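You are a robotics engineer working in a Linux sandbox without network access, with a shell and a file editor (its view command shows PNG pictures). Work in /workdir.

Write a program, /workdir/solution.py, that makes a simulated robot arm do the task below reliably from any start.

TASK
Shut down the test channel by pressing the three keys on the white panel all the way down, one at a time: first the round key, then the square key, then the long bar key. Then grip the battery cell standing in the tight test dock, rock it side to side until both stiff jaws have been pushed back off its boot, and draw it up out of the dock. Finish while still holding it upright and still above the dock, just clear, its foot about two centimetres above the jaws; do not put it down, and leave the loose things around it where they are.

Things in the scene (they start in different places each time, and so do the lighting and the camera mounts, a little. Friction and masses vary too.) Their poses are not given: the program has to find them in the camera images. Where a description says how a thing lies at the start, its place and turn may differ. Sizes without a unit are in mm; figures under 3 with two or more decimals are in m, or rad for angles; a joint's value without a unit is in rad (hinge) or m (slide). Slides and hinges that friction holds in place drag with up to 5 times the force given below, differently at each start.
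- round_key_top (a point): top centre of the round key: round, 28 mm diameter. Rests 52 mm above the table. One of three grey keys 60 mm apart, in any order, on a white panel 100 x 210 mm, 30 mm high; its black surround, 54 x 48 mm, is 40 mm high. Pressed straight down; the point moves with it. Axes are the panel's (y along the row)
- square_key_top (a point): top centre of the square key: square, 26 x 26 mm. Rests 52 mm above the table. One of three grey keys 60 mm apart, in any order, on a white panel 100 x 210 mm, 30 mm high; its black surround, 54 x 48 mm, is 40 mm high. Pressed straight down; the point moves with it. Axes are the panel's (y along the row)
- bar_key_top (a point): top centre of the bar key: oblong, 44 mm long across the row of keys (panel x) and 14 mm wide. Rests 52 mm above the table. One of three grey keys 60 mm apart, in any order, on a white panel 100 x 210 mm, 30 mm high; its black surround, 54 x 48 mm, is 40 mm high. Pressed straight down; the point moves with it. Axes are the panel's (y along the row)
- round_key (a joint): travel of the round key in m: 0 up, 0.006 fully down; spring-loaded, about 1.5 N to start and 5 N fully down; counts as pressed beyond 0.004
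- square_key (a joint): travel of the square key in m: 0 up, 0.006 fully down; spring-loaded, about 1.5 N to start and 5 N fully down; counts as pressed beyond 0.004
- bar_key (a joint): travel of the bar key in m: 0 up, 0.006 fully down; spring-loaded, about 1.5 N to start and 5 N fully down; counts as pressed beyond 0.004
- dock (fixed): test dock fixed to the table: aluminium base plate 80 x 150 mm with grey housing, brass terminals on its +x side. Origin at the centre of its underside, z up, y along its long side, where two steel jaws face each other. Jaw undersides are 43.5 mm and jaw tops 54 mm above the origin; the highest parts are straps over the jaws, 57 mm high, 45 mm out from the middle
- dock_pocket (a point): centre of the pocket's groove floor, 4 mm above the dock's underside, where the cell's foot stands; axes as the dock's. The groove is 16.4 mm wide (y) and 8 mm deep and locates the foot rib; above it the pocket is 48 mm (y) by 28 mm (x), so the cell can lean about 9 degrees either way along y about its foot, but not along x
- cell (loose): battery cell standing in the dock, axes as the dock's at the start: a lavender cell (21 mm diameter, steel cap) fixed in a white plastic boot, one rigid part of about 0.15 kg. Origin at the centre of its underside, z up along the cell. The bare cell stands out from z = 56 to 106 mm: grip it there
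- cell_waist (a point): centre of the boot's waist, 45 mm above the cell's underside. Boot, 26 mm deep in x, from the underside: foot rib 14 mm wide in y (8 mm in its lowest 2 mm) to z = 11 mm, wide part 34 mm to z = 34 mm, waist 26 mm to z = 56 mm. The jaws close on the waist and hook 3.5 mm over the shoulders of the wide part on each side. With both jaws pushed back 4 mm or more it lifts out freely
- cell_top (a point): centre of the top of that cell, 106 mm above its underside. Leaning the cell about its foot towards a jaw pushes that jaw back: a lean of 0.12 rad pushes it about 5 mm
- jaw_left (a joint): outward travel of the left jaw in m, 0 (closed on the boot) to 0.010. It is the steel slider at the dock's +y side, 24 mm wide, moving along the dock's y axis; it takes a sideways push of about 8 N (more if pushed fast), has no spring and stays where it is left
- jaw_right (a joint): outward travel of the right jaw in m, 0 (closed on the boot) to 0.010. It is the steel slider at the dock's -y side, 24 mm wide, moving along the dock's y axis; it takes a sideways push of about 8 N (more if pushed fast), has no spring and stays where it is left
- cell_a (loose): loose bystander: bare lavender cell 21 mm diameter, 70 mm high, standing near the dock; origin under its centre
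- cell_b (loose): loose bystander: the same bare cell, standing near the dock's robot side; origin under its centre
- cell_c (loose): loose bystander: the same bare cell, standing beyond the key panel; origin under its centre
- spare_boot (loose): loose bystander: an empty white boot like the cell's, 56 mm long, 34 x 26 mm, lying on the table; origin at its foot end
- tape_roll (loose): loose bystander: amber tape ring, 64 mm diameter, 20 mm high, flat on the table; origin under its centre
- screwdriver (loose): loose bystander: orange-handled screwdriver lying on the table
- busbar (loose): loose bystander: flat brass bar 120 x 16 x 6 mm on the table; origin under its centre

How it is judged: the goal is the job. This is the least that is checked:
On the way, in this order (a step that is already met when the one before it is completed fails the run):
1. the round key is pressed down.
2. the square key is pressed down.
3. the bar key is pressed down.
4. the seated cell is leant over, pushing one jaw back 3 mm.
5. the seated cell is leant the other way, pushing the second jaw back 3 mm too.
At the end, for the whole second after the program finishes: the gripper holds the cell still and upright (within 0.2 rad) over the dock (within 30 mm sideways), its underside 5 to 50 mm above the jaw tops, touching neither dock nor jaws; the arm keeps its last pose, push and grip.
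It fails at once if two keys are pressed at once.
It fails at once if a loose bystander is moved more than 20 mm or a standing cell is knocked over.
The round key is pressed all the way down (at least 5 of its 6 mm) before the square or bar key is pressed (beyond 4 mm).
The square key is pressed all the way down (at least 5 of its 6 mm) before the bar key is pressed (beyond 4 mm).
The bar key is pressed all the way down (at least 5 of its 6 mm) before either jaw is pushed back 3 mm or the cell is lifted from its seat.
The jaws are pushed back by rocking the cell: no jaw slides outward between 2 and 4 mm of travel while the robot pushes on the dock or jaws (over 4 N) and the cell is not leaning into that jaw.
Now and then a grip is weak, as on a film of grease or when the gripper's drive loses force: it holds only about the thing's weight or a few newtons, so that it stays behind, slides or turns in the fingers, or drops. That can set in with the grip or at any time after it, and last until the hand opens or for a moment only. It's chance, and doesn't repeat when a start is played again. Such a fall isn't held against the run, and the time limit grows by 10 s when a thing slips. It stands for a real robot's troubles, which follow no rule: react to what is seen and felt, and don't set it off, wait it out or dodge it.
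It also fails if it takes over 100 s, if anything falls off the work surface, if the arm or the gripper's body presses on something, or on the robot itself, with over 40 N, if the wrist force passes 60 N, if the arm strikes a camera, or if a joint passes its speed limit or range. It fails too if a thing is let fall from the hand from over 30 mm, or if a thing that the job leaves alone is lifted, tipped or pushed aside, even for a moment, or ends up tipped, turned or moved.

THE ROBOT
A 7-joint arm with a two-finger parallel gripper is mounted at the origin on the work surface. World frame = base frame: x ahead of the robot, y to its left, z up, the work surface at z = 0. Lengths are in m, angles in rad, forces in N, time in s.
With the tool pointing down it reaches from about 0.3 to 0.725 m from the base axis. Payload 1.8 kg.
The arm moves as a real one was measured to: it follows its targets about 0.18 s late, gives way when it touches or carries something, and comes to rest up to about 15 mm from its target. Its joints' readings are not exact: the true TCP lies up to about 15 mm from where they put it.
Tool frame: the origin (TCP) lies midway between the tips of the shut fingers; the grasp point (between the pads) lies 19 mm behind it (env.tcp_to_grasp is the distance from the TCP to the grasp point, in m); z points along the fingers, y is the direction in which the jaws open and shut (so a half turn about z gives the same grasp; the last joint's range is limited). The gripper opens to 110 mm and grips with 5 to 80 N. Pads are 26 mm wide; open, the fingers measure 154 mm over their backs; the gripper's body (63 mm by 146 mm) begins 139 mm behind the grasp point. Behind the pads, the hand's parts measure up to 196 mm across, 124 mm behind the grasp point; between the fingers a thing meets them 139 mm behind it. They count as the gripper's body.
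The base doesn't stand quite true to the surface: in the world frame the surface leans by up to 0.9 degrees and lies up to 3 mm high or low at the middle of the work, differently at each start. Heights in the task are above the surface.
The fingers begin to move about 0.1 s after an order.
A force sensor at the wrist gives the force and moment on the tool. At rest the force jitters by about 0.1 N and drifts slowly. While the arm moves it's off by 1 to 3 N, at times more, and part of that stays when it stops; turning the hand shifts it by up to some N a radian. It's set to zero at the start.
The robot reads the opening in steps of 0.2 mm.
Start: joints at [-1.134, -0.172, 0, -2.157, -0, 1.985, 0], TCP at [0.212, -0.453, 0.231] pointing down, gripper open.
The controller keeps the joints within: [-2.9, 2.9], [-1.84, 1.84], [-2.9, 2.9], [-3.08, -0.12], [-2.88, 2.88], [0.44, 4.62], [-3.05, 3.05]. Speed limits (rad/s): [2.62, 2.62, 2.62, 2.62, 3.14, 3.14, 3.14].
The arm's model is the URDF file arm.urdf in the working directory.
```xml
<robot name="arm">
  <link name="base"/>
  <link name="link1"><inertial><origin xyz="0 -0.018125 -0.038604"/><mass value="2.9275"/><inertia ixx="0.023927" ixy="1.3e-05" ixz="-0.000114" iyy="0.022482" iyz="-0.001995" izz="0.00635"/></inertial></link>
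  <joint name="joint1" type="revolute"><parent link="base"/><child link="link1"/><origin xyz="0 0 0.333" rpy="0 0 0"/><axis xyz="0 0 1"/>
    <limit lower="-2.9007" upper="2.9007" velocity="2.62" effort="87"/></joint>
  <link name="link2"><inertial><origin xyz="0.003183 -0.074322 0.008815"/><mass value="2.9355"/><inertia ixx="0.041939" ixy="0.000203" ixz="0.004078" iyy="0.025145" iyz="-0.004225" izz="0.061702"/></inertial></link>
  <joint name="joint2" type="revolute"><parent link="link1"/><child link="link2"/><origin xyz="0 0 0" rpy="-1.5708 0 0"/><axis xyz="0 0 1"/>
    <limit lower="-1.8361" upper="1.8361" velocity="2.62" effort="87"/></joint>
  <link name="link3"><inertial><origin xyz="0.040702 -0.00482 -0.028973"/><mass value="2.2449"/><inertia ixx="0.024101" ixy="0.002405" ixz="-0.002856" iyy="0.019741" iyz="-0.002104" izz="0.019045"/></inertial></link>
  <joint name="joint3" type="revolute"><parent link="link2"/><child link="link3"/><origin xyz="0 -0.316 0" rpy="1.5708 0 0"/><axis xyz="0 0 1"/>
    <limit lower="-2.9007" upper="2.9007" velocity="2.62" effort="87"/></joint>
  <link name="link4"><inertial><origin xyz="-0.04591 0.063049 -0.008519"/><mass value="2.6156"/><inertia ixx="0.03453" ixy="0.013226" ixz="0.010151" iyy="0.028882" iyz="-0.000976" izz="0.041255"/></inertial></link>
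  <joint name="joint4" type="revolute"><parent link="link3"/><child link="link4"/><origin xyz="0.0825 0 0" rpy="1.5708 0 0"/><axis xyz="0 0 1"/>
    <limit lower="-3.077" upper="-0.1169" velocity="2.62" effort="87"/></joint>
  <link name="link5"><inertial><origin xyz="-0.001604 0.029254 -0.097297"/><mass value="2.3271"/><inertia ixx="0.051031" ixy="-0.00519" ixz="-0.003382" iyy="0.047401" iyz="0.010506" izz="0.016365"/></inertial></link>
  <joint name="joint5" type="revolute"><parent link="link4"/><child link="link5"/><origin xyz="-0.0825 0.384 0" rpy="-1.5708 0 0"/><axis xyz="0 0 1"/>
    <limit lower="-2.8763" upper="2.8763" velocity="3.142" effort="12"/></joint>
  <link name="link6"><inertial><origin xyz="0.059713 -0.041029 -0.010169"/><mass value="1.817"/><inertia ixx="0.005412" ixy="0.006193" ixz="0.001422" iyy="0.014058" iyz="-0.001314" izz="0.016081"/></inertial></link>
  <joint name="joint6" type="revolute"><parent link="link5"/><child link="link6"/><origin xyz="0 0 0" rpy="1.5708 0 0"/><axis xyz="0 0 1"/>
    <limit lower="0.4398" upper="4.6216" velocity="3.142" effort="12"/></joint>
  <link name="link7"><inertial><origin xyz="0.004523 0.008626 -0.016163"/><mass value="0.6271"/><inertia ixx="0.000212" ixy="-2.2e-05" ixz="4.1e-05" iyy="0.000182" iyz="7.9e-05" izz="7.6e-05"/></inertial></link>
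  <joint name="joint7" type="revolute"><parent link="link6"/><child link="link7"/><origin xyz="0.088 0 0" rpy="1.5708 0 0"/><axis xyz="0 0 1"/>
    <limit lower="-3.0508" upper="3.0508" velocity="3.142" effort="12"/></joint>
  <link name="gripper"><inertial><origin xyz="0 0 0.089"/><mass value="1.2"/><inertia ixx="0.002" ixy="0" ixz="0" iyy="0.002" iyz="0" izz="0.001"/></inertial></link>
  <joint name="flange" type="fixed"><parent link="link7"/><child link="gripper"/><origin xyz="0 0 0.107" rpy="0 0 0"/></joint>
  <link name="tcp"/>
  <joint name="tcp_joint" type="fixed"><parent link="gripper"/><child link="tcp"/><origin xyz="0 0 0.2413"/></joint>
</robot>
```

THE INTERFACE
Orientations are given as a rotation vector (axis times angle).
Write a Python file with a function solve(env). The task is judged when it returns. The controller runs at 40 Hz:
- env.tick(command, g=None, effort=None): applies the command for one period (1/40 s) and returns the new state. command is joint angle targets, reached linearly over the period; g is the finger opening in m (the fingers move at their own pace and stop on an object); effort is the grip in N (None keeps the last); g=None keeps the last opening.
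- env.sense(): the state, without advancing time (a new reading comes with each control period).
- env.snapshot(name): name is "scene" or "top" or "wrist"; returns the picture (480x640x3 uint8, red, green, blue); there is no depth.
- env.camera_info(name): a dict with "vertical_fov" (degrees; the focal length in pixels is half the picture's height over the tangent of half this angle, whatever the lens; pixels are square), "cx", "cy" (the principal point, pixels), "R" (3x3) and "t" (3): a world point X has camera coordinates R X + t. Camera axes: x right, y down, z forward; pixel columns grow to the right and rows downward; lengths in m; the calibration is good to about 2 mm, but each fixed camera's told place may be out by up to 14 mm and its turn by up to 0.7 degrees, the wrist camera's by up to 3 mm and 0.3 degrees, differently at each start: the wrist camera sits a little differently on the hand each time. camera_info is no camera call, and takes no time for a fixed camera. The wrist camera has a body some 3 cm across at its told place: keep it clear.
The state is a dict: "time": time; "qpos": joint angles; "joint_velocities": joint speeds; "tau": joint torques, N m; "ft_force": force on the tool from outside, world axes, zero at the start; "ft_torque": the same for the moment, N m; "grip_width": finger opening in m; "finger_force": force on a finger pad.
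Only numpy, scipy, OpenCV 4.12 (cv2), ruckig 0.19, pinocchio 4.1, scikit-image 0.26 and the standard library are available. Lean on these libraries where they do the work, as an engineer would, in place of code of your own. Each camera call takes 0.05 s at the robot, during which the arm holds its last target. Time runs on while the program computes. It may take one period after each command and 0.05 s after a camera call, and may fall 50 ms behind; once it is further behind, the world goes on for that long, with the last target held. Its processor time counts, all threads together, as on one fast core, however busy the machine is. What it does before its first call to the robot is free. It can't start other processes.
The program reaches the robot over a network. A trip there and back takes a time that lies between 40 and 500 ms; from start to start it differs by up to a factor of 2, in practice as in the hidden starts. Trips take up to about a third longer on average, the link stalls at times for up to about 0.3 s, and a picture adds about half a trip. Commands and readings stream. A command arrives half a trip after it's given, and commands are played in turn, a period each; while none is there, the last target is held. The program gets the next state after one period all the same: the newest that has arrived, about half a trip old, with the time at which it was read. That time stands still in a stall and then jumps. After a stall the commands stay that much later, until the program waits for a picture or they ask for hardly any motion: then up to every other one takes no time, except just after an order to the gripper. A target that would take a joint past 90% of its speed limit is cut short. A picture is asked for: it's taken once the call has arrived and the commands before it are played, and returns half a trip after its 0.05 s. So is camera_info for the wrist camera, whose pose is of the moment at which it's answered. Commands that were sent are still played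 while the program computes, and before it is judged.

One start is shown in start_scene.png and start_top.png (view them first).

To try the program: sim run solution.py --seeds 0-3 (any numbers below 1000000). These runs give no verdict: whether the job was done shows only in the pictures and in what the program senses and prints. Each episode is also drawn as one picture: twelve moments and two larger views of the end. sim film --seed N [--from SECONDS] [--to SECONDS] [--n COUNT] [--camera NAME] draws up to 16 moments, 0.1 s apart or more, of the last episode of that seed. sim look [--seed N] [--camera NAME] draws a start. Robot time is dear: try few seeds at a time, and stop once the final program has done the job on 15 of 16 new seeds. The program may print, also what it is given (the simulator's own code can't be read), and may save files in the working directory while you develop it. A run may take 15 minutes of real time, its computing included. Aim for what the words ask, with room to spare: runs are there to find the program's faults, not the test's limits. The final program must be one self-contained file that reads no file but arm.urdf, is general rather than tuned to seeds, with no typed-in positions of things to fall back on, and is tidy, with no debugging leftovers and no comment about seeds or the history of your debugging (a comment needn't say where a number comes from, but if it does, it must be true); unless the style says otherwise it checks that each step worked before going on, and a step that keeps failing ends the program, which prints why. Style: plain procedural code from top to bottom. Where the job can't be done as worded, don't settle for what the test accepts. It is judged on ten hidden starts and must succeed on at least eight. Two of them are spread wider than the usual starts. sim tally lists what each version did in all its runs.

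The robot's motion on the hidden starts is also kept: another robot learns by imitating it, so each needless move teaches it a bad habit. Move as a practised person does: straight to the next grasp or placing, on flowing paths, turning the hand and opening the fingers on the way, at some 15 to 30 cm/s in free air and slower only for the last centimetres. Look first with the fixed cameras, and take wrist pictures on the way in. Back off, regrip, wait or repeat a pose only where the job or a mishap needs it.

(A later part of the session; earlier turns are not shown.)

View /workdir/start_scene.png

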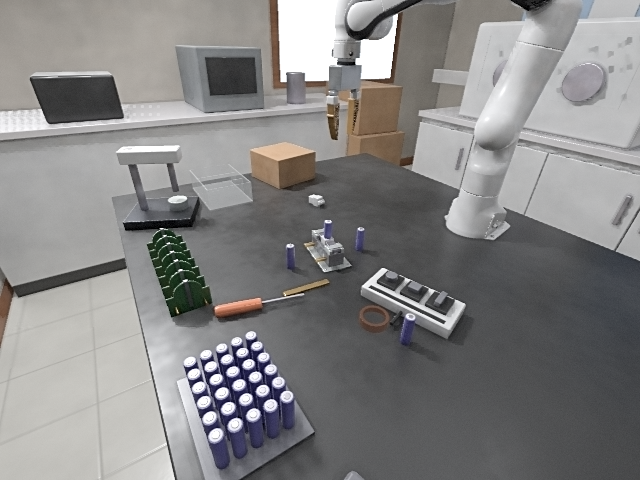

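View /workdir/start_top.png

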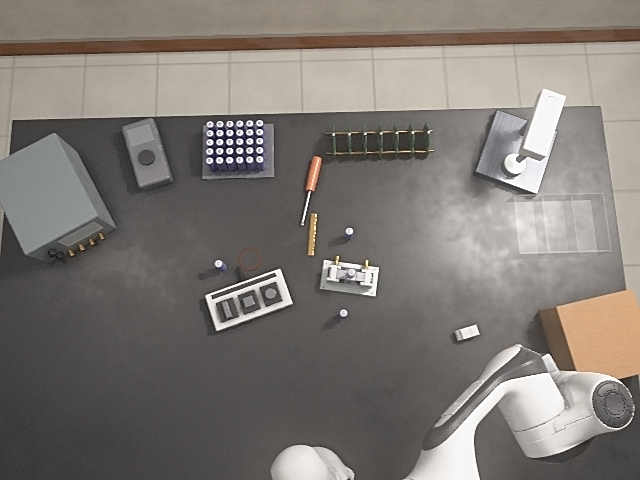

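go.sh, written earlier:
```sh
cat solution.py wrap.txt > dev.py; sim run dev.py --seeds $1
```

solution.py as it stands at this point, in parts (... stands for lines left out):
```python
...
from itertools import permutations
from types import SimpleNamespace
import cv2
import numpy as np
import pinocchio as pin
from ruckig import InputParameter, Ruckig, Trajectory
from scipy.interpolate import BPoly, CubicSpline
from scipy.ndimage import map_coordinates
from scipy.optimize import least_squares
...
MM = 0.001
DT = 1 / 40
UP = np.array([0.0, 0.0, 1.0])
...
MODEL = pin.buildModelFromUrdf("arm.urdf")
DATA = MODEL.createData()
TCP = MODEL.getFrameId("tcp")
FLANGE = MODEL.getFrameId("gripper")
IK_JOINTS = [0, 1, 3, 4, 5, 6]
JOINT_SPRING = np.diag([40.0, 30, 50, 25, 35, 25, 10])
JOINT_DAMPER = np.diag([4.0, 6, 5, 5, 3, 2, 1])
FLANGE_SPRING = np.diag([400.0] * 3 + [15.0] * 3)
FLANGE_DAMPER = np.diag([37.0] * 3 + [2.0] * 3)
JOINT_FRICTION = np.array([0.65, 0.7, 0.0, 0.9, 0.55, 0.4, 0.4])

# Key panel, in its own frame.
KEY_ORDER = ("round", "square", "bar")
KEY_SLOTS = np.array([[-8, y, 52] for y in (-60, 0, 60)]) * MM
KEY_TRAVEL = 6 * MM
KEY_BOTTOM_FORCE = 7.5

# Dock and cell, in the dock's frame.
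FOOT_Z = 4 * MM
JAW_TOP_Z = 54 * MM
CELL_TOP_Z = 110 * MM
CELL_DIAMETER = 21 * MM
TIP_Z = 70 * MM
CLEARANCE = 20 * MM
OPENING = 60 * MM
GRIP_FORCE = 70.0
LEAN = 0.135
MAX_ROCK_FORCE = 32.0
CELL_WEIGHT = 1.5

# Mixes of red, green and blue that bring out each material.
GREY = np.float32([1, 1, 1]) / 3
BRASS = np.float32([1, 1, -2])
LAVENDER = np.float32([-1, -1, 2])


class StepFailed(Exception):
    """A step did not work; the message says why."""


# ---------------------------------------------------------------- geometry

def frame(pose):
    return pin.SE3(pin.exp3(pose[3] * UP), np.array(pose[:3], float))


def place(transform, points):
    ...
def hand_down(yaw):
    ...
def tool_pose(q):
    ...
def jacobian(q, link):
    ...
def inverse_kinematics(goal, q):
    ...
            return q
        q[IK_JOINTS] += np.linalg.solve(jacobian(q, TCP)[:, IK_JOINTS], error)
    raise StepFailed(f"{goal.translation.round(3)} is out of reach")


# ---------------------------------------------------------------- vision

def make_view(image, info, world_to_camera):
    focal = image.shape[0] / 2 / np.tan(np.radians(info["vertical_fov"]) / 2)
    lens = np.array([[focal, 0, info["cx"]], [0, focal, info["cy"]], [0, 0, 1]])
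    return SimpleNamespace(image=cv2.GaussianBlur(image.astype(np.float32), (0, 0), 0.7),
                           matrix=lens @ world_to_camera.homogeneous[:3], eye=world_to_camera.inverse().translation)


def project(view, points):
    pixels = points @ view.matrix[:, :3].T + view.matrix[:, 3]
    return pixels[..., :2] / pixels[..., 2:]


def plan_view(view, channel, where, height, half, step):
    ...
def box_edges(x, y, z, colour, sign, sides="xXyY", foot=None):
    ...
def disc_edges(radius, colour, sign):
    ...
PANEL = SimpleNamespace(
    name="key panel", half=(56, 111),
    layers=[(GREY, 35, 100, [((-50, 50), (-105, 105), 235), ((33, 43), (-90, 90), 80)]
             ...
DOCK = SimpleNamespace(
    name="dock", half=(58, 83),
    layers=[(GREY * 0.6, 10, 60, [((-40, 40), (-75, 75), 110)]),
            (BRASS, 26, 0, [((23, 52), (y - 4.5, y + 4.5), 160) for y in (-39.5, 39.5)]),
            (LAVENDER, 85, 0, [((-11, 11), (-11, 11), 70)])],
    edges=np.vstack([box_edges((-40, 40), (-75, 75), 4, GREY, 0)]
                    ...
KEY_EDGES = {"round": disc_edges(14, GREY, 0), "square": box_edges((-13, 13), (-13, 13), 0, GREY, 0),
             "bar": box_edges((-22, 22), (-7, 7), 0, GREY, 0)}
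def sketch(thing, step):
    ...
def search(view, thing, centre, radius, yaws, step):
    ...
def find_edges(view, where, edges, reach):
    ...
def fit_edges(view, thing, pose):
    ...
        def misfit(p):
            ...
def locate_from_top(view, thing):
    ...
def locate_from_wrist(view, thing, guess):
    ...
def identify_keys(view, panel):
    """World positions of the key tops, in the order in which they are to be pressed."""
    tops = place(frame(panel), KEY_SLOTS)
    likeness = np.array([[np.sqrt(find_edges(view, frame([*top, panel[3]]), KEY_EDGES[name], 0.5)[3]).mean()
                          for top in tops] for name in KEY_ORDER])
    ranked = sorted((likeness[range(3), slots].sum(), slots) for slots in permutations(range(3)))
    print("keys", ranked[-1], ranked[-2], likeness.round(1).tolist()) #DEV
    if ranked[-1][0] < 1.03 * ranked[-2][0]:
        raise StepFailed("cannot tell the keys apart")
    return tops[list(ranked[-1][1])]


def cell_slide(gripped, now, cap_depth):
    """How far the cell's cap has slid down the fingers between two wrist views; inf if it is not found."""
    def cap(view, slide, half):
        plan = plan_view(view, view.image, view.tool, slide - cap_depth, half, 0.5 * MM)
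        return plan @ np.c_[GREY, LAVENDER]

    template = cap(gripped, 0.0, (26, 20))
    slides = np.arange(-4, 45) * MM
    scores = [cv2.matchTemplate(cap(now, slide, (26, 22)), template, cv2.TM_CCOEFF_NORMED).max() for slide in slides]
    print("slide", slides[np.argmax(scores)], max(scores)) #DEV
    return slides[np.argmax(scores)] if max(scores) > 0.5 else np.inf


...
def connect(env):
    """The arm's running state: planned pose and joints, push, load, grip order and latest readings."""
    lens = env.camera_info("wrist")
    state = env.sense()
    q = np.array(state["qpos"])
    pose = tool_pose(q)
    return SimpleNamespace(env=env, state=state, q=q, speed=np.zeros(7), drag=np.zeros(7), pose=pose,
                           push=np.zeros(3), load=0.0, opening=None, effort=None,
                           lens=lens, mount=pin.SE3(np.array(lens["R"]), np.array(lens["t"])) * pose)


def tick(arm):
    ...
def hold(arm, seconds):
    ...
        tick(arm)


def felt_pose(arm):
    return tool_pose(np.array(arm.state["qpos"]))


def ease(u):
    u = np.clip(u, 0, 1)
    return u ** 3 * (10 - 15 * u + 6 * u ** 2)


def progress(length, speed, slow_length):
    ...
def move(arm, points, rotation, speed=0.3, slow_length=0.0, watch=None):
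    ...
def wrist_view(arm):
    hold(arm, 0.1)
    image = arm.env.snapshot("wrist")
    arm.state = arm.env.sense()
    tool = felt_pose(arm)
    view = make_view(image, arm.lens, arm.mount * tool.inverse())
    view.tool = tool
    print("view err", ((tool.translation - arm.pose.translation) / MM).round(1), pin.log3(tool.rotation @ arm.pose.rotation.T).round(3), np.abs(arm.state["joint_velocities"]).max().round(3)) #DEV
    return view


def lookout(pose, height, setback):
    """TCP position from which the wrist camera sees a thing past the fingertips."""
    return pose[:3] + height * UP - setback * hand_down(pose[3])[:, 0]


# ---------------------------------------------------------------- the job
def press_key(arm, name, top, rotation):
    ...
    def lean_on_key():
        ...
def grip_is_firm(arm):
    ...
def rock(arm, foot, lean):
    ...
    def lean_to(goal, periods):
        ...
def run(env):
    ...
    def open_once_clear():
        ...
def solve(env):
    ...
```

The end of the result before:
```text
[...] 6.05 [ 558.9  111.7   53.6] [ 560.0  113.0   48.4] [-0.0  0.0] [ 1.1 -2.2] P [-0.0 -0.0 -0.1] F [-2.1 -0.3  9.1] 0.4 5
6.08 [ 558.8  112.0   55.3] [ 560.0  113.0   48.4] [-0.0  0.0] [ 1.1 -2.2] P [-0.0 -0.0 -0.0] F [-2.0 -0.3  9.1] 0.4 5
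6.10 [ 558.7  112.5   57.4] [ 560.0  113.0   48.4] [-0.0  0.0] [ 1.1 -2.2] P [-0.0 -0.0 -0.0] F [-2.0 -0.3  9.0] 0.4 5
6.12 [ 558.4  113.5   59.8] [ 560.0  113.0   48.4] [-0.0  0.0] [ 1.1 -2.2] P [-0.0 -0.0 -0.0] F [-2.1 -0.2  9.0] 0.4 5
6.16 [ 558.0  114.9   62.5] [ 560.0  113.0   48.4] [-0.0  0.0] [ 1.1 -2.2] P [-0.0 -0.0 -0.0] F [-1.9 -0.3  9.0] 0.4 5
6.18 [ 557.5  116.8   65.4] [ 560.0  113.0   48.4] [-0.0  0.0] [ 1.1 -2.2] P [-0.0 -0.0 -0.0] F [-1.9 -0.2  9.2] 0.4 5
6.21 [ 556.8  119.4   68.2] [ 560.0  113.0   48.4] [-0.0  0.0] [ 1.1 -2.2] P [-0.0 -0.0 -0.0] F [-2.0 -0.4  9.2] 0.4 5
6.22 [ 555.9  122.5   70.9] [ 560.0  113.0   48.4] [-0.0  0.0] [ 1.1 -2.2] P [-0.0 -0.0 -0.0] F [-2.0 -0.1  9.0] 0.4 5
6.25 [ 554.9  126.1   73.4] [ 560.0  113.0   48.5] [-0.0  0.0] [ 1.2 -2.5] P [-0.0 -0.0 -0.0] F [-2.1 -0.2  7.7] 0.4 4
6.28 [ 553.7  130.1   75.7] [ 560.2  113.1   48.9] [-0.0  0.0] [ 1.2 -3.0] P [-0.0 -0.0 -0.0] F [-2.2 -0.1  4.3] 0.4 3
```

```bash
cd /workdir; python3 - <<'E'
s=open('solution.py').read()
i=s.index("def lookout"); j=s.index("def solve")
s=s[:i]+'''def look_at(arm, pose, height, setback, opening):
    """Go to where the wrist camera sees a thing past the fingertips, rising first if need be and
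    setting the fingers once they are clear, and take a picture."""
    rotation = hand_down(pose[3])
    goal = pose[:3] + height * UP - setback * rotation[:, 0]
    here = arm.pose.translation

    def set_fingers():
        if arm.pose.translation[2] > pose[2] + CELL_TOP_Z:
            arm.opening = opening

    move(arm, [np.r_[here[:2], max(here[2], goal[2])], goal], rotation, watch=set_fingers)
    return wrist_view(arm)


# ---------------------------------------------------------------- the keys

def press_key(arm, name, top, rotation):
    """Come down on the key and press until its end stop is felt."""
    bottom = top - KEY_TRAVEL * UP
    over = bottom + 45 * MM * UP
    here = arm.pose.translation
    way = [here + 45 * MM * UP, over] if here[2] < over[2] else [over + 25 * MM * UP, over]
    heights, forces = [], []

    def feel():
        heights.append(felt_pose(arm).translation[2] - bottom[2])
        forces.append(arm.state["ft_force"][2])

    def lean_on_key():
        feel()
        if np.linalg.norm(arm.pose.translation - bottom) < KEY_TRAVEL:
            arm.push = -KEY_PUSH * ease((top - arm.pose.translation)[2] / KEY_TRAVEL) * UP

    move(arm, way + [bottom], rotation, speed=0.2, slow_length=12 * MM, watch=lean_on_key)
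    unloaded = np.median(np.array(forces)[np.array(heights) >= np.median(heights)])
    for i in range(80):
        arm.push = -(KEY_PUSH + 5 * i * DT) * UP
        tick(arm)
        feel()
        if forces[-1] - unloaded > KEY_STOP_FORCE and heights[-1] < 2 * KEY_TRAVEL:
            break
    else:
        raise StepFailed(f"the {name} key's end stop was not felt")
    give = np.array(heights)[np.array(forces) - unloaded < 2.5][-1] - heights[-1]
    print(name, arm.state["time"], i, ((felt_pose(arm).translation - bottom) / MM).round(1), arm.state["ft_force"].round(1), unloaded.round(1), "give %.1f" % (give / MM)) #DEV
    if heights[-1] < -3 * MM and give < 2.5 * MM:
        raise StepFailed(f"the fingers landed beside the {name} key")


def press_keys(arm, guess):
    """Press the keys in order, looking again if one is missed. Returns the panel's pose."""
    pressed = 0
    for height in LOOK_HEIGHTS:
        view = look_at(arm, guess, height, 45 * MM, 0.0)
        try:
            panel = locate_from_wrist(view, PANEL, guess)
            print("panel", guess.round(4), panel.round(4), round(PANEL.score, 2), round(PANEL.agree, 2)) #DEV
            tops = identify_keys(view, panel)
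            while pressed < len(KEY_ORDER):
                press_key(arm, KEY_ORDER[pressed], tops[pressed], hand_down(panel[3]))
                pressed += 1
            return panel
        except StepFailed as reason:
            print("Trouble:", reason)
    raise StepFailed("the keys could not be pressed")


# ---------------------------------------------------------------- the cell

def find_dock(arm, guess):
    for height in LOOK_HEIGHTS:
        view = look_at(arm, guess, height, 15 * MM, OPENING)
        try:
            return locate_from_wrist(view, DOCK, guess)
        except StepFailed as reason:
            print("Trouble:", reason)
    raise StepFailed("the dock could not be found with the wrist camera")


def cell_in_hand(arm):
    return 0.5 * CELL_DIAMETER < arm.state["grip_width"] < 1.5 * CELL_DIAMETER


def grip_is_firm(arm):
    return cell_in_hand(arm) and arm.state["finger_force"] > 0.5 * GRIP_FORCE


def grip(arm):
    """Close the fingers. Returns a view of the cell as it sits in them."""
    arm.opening, arm.effort = 0.0, GRIP_FORCE
    hold(arm, 0.35)
    return wrist_view(arm)


def lean_cell(arm, upright, foot, middle, start, goal):
    """Swing the hand about the cell's foot from one lean to another, pushing as hard as the jaw on
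    that side needs. `middle` is the felt grasp point of the upright cell. Returns the lean felt."""
    sideways = upright.rotation[:, 1]
    side, push, force = np.sign(goal), arm.push, 0.0
    periods = 14 + round(65 * abs(goal - start))
    for i in range(1, 180):
        angle = start + (goal - start) * ease(i / periods)
        turn = pin.exp3(angle * np.cross(UP, sideways))
        arm.pose = pin.SE3(turn @ upright.rotation, foot + turn @ (upright.translation - foot))
        felt = (grasp_point(arm) - middle) @ sideways / (middle - foot)[2]
        short = side * (goal - felt)
        if side * angle > abs(goal) / 3:
            force = min(force + DT * np.clip(9 + 200 * short, 0, 18), MAX_ROCK_FORCE)
        arm.push = push * (1 - ease(i / 14)) + side * force * sideways
        tick(arm)
        if i >= periods and (short <= 0 or not grip_is_firm(arm)):
            break
    print("rock", side, arm.state["time"], i, round(force, 1), round(felt, 3), arm.state["ft_force"].round(1), round(arm.state["grip_width"], 4), round(arm.state["finger_force"])) #DEV
    return felt


def rock(arm, foot, middle, sides, lean):
    """Lean the cell to each of `sides` and stand it upright again. Returns the sides still to be done."""
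    upright, angle = arm.pose, 0.0
    while sides:
        felt = lean_cell(arm, upright, foot, middle, angle, sides[0] * lean)
        angle = sides[0] * lean
        if sides[0] * felt < FREEING_LEAN or not grip_is_firm(arm):
            break
        sides = sides[1:]
    lean_cell(arm, upright, foot, middle, angle, 0.0)
    return sides


def lift(arm, seat, gripped, unloaded):
    """Draw the cell up from the TCP position `seat`, making up for a small slide in the fingers.
    Returns "held", "caught" (by the jaws) or "slipped"."""
    def caught():
        return arm.state["ft_force"][2] - unloaded < -CAUGHT_FORCE

    arm.load, slide = CELL_WEIGHT, 0.0
    for _ in range(2):
        goal = seat + (JAW_TOP_Z + CLEARANCE - FOOT_Z + slide) * UP
        if not move(arm, [goal], arm.pose.rotation, speed=0.1, watch=lambda: caught() or not grip_is_firm(arm)):
            return "caught" if caught() and grip_is_firm(arm) else "slipped"
        before, slide = slide, cell_slide(gripped, wrist_view(arm))
        if caught():
            return "caught"
        if not grip_is_firm(arm) or slide > MAX_SLIDE:
            return "slipped"
        if abs(slide - before) < 1.2 * MM:
            return "held"
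    return "slipped"


def regrip(arm, seat, gripped, unloaded):
    """Let the dock carry the cell, open the hand and take a fresh grip. Returns the view of that grip."""
    def touching():
        return arm.state["ft_force"][2] - unloaded > 4.0

    rotation, tip = arm.pose.rotation, seat
    arm.load = 0.0
    if cell_in_hand(arm) and not move(arm, [seat], rotation, speed=0.06, watch=touching):
        view = wrist_view(arm)
        stopped_at = (view.tool.translation - seat)[2]
        tip = seat + max(0.0, stopped_at - cell_slide(gripped, view)) * UP
        move(arm, [seat + stopped_at * UP], rotation)
    arm.opening = 2 * CELL_DIAMETER if cell_in_hand(arm) else OPENING + 20 * MM
    hold(arm, 0.3)
    if not move(arm, [tip], rotation, speed=0.1, watch=touching):
        move(arm, [arm.pose.translation + 40 * MM * UP], rotation)
        raise StepFailed("something is in the way of the open fingers")
    return grip(arm)


def take_cell(arm, dock):
    """Grip the cell, rock both jaws back and lift it clear, gripping or rocking again as needed."""
    unloaded = arm.state["ft_force"][2]
    rotation, foot, tip = hand_down(dock[3]), dock[:3] + FOOT_Z * UP, dock[:3] + TIP_Z * UP
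    move(arm, [tip + 70 * MM * UP, tip + 50 * MM * UP, tip], rotation, speed=0.2, slow_length=10 * MM)
    gripped = grip(arm)
    seat, middle = gripped.tool.translation, grasp_point(arm)
    sides, lean, outcome = [1, -1], LEAN, None
    for _ in range(6):
        if outcome == "slipped" or not grip_is_firm(arm):
            gripped, outcome = regrip(arm, tip, gripped, unloaded), None
        if not grip_is_firm(arm):
            print("Trouble: no firm grip on the cell")
            continue
        if sides:
            sides = rock(arm, foot, middle, sides, lean)
        if sides:
            print("Trouble: the cell did not push a jaw back")
            continue
        outcome = lift(arm, seat, gripped, unloaded)
        if outcome == "held":
            return
        print(f"Trouble: the cell {outcome} on the way up")
        if outcome == "caught":
            arm.load = 0.0
            move(arm, [tip], rotation, speed=0.1)
            sides, lean = [1, -1], LEAN + 0.015
    raise StepFailed("the cell could not be drawn out of the dock")


def solve(env):
    arm = connect(env)
    lens = env.camera_info("top")
    overview = make_view(env.snapshot("top"), lens, camera_pose(lens))
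    try:
        panel_guess, dock_guess = locate_from_top(overview, PANEL), locate_from_top(overview, DOCK)
        panel = press_keys(arm, panel_guess)
        # The top camera is out by much the same at the dock as it was at the panel.
        dock_guess[:3] += panel[:3] - panel_guess[:3]
        dock = find_dock(arm, dock_guess)
        print("dock", dock_guess.round(4), dock.round(4), round(DOCK.score, 2), round(DOCK.agree, 2)) #DEV
        take_cell(arm, dock)
        print("Done: the keys are pressed and the cell is held clear of the dock.")
    except StepFailed as reason:
        print("Stopped:", reason)
'''
s=s.replace("KEY_BOTTOM_FORCE = 7.5","KEY_PUSH = 8.0\nKEY_STOP_FORCE = 7.5  # more than the key's spring gives, so the key is on its end stop")
s=s.replace('''TIP_Z = 70 * MM
CLEARANCE = 20 * MM
OPENING = 60 * MM
GRIP_FORCE = 70.0
LEAN = 0.135
MAX_ROCK_FORCE = 32.0
CELL_WEIGHT = 1.5
''','''CELL_WEIGHT = 1.5
TIP_Z = 68 * MM  # fingertips while gripping
CLEARANCE = 20 * MM  # of the cell's foot above the jaws at the end
OPENING = 60 * MM
GRIP_FORCE = 70.0
LEAN = 0.14
FREEING_LEAN = 0.11  # the least that pushes a jaw back far enough
MAX_ROCK_FORCE = 32.0
CAUGHT_FORCE = 9.0
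MAX_SLIDE = 15 * MM  # beyond this too little of the cell is left between the pads

LOOK_HEIGHTS = (0.18, 0.24, 0.21)  # of the TCP for a wrist picture, try by try
''')
s=s.replace("def make_view(",'''def camera_pose(lens):
    return pin.SE3(np.array(lens["R"]), np.array(lens["t"]))


def make_view(''')
s=s.replace('mount=pin.SE3(np.array(lens["R"]), np.array(lens["t"])) * pose','mount=camera_pose(lens) * pose').replace("opening=None, effort=None","opening=0.0, effort=30.0")
s=s.replace("def ease(u)",'''def grasp_point(arm):
    return felt_pose(arm).act(-arm.env.tcp_to_grasp * UP)


def ease(u)''')
s=s.replace("def cell_slide(gripped, now, cap_depth)","def cell_slide(gripped, now)").replace("slide - cap_depth","TIP_Z - CELL_TOP_Z + slide").replace("slides = np.arange(-4, 45) * MM","slides = np.r_[-10:20:0.5, 20:45] * MM")
i=s.index("def make_view("); j=s.index("def project(")
s=s[:i]+'''def make_view(image, lens, world_to_camera):
    """A smoothed picture with its projection matrix and the camera's place."""
    focal = image.shape[0] / 2 / np.tan(np.radians(lens["vertical_fov"]) / 2)
    intrinsics = np.array([[focal, 0, lens["cx"]], [0, focal, lens["cy"]], [0, 0, 1]])
    return SimpleNamespace(image=cv2.GaussianBlur(image.astype(np.float32), (0, 0), 0.7),
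                           matrix=intrinsics @ world_to_camera.homogeneous[:3],
                           eye=world_to_camera.inverse().translation)


'''+s[j:]
s=s.replace('''    print("view err"''','''    if 0: print("view err"''').replace('print("keys", ranked[-1], ranked[-2], likeness.round(1).tolist())','print("keys", ranked[-1][1], round(ranked[-1][0] / ranked[-2][0], 3))')
open('solution.py','w').write(s)
E
sh go.sh 5-10 | tee out.txt | grep -v drawn; python3 an.py $(grep -o 'run_....' out.txt | cut -c5-)
```

View /workdir/m.png

```text
seed 5: ran (21.6 s, 0.38 s of it while the program computed)
  peaks (forces smoothed over 0.04 s; joint_speed as a share of its limit): {'wrist_N': 14.61, 'joint_speed': 0.3}
  printed:
    panel [0.61   0.2747 0.     0.    ] [ 0.6251  0.273   0.0078 -0.0011] 0.81 0.94
    keys (2, 1, 0) 1.152
    round 6.825 11 [0.  0.9 1.2] [-1.4 -1.5 13.1] 0.0 give 6.5
    square 8.3667 12 [0.  1.2 0.3] [-0.6 -0.3 11.4] 0.5 give 5.9
    bar 9.9417 14 [ 0.2  1.3 -0.3] [-1.   0.2  9. ] 1.5 give 3.8
    dock [ 0.6091 -0.2183  0.0078 -0.2094] [ 0.6111 -0.2291  0.0053 -0.197 ] 0.59 0.97
    rock 1.0 16.2917 51 16.4 0.141 [2.5 9.5 0.2] 0.0174 70
    rock -1.0 17.6667 58 15.4 -0.141 [-2.4 -8.4  1.5] 0.0174 70
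    rock 0.0 18.3 23 0.0 -0.173 [-2.6 -9.5  1.1] 0.0174 70
    slide 0.0 0.9848895
    Done: the keys are pressed and the cell is held clear of the dock.
    d/run_76fd.pk
seed 6: ran (20.01 s, 0.53 s of it while the program computed)
  peaks (forces smoothed over 0.04 s; joint_speed as a share of its limit): {'wrist_N': 12.96, 'joint_speed': 0.34}
  printed:
    panel [ 0.502   0.2105  0.     -0.2618] [ 0.518   0.2148  0.0111 -0.2571] 0.8 0.95
    keys (2, 0, 1) 1.141
    round 6.075 9 [-0.   0.5 -2.7] [-1.7 -0.2 12.9] 0.3 give 4.8
    square 7.8 10 [ 0.1  0.7 -3.1] [-1.9  0.2 10.9] 1.0 give 4.5
    bar 9.25 9 [-0.5 -1.6 -2.9] [-1.8 -1.2 12.3] 0.6 give 5.0
    dock [ 0.5132 -0.1372  0.0111 -0.1047] [ 0.5073 -0.1422  0.0144 -0.1138] 0.61 0.93
    rock 1.0 14.85 43 13.0 0.149 [0.5 9.5 0.8] 0.0174 70
    rock -1.0 16.2083 54 14.6 -0.14 [-2.6 -8.2  2.4] 0.0174 70
    rock 0.0 16.7417 23 0.0 -0.16 [-2.2 -9.3  1.3] 0.0174 70
    slide 0.0005 0.93606275
    Done: the keys are pressed and the cell is held clear of the dock.
    d/run_d42c.pk
seed 7: ran (21.09 s, 0.45 s of it while the program computed)
  peaks (forces smoothed over 0.04 s; joint_speed as a share of its limit): {'wrist_N': 12.94, 'joint_speed': 0.33}
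  printed:
    panel [0.4979 0.3036 0.     0.4712] [0.5082 0.3048 0.0108 0.4673] 0.81 0.91
    keys (0, 2, 1) 1.158
    round 6.4083 13 [ 0.8  1.1 -2.1] [-2.4 -0.  12.7] 0.3 give 6.5
    square 8.15 10 [ 0.7 -1.7 -1.1] [-1.6 -0.7 12. ] 0.5 give 5.4
    bar 9.65 12 [ 0.7  0.9 -1.6] [-2.4  0.4 13.5] 0.4 give 5.7
    dock [ 0.5406 -0.2265  0.0108 -0.2618] [ 0.5326 -0.2367  0.0083 -0.2469] 0.54 0.95
    rock 1.0 15.9667 38 11.9 0.14 [1.3 7.  0.6] 0.0174 70
    rock -1.0 17.3333 55 14.2 -0.14 [-3.4 -9.1  1.8] 0.0174 70
    rock 0.0 17.9333 23 0.0 -0.13 [ 0.3 -0.   1.8] 0.0174 70
    slide 0.0 0.97967726
    Done: the keys are pressed and the cell is held clear of the dock.
    d/run_134e.pk
seed 8: ran (18.75 s, 0.35 s of it while the program computed)
  peaks (forces smoothed over 0.04 s; joint_speed as a share of its limit): {'wrist_N': 12.38, 'joint_speed': 0.43}
  printed:
    panel [ 0.4782  0.1362  0.     -0.3665] [ 0.4858  0.1426  0.0057 -0.3463] 0.8 0.98
    keys (2, 1, 0) 1.153
    round 5.8083 8 [ 0.5  1.  -1.3] [1.7 0.5 7.7] 0.1 give 4.7
    square 7.2583 9 [ 0.4  1.2 -1.7] [-0.2  0.3 12.4] 0.1 give 6.0
    bar 8.7083 9 [ 0.7  1.1 -1.6] [ 0.4  0.8 11.8] -0.0 give 5.3
    dock [ 0.4462 -0.1052  0.0057  0.2618] [ 0.4452 -0.1118  0.0099  0.2543] 0.54 0.95
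    rock 1.0 13.9417 44 13.5 0.141 [-0.7 10.8  0.2] 0.0174 70
    rock -1.0 15.1917 50 12.3 -0.141 [ 2.7 -7.6  2.6] 0.0174 70
    rock 0.0 15.7583 23 0.0 -0.117 [ 2.4  0.3 -0.6] 0.0174 70
    slide 0.0 0.9816314
    Done: the keys are pressed and the cell is held clear of the dock.
    d/run_4de1.pk
seed 9: ran (19.65 s, 0.37 s of it while the program computed)
  peaks (forces smoothed over 0.04 s; joint_speed as a share of its limit): {'wrist_N': 12.82, 'joint_speed': 0.29}
  printed:
    panel [0.6214 0.2476 0.     0.2618] [0.6197 0.2393 0.0036 0.2656] 0.8 0.94
    keys (2, 1, 0) 1.146
    round 6.0833 9 [ 0.2  1.  -1.1] [-0.8 -0.1 11.8] -0.0 give 6.6
    square 7.5083 8 [ 0.1  1.3 -0.8] [-0.9  0.5  8.1] -0.5 give 7.9
    bar 8.9583 9 [ 0.4  1.5 -0.9] [-1.9  0.9 12.6] -0.1 give 6.1
    dock [ 0.5304 -0.156   0.0036  0.2094] [ 0.5276 -0.1647  0.0099  0.2479] 0.62 0.9
    rock 1.0 14.475 40 12.4 0.141 [-1.9  8.7  0.4] 0.0174 70
    rock -1.0 15.95 59 15.1 -0.14 [ 1.7 -9.5  2.3] 0.0174 70
    rock 0.0 16.525 23 0.0 -0.125 [ 0.3  0.5 -0.3] 0.0174 70
    slide 0.0 0.96500236
    Done: the keys are pressed and the cell is held clear of the dock.
    d/run_8eba.pk
seed 10: ran (21.15 s, 0.32 s of it while the program computed)
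  peaks (forces smoothed over 0.04 s; joint_speed as a share of its limit): {'wrist_N': 14.93, 'joint_speed': 0.31}
  printed:
    panel [0.5477 0.1827 0.     0.3665] [0.559  0.1783 0.007  0.3875] 0.77 0.98
    keys (0, 2, 1) 1.14
    round 6.275 21 [1.2 0.9 0. ] [-0.5 -0.4 11.3] -0.0 give 6.0
    square 8.225 16 [ 1.6 -1.2  1.1] [-1.  -1.2 11. ] 0.5 give 5.9
    bar 9.875 18 [1.1 1.3 0.4] [-2.1  0.2 13.8] 2.0 give 1.7
    dock [ 0.6008 -0.1754  0.007  -0.3142] [ 0.6019 -0.1827  0.0087 -0.3155] 0.65 0.95
    rock 1.0 16.1583 55 16.9 0.14 [ 4.  11.4  1.1] 0.0174 70
    rock -1.0 17.4333 51 13.3 -0.142 [-2.  -9.4  0.5] 0.0177 70
    rock 0.0 17.9833 23 0.0 -0.15 [-0.2 -3.9  0.4] 0.0177 70
    slide 0.0 0.9896783
    Done: the keys are pressed and the cell is held clear of the dock.
    d/run_dc24.pk
6 run
76fd tips [14.1 -0.1] dock drift [-0.2  0.3 -0.7  0.9] lift [ 0.1 -0.9 69.8] tip in dock [  1.4  -0.7 141.2] T 19.5 maxF 15
d42c tips [10.9  0.3] dock drift [ 0.1  0.1 -1.6 -1.1] lift [ 0.6 -1.7 69.3] tip in dock [  1.9  -1.3 140.8] T 17.9 maxF 14
134e tips [11.9 -0.7] dock drift [-0.1  0.2 -1.1 -0.5] lift [ 0.1 -1.8 69.9] tip in dock [  1.7  -1.4 141.6] T 19.1 maxF 14
4de1 tips [10.6 -0.8] dock drift [ 0.1  0.4 -1.2  0.4] lift [ 1.2 -1.  69.3] tip in dock [  2.3  -2.  140.2] T 16.9 maxF 13
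8eba tips [11.3  0.2] dock drift [-0.2  0.2 -0.4  1.1] lift [ 0.7 -2.2 70.2] tip in dock [  2.1  -1.3 141.2] T 17.7 maxF 14
dc24 tips [10.5 -2.4] dock drift [-0.1  0.  -1.1 -2.6] lift [ 0.3 -0.8 69.6] tip in dock [  1.7  -2.3 141. ] T 19.2 maxF 16
```

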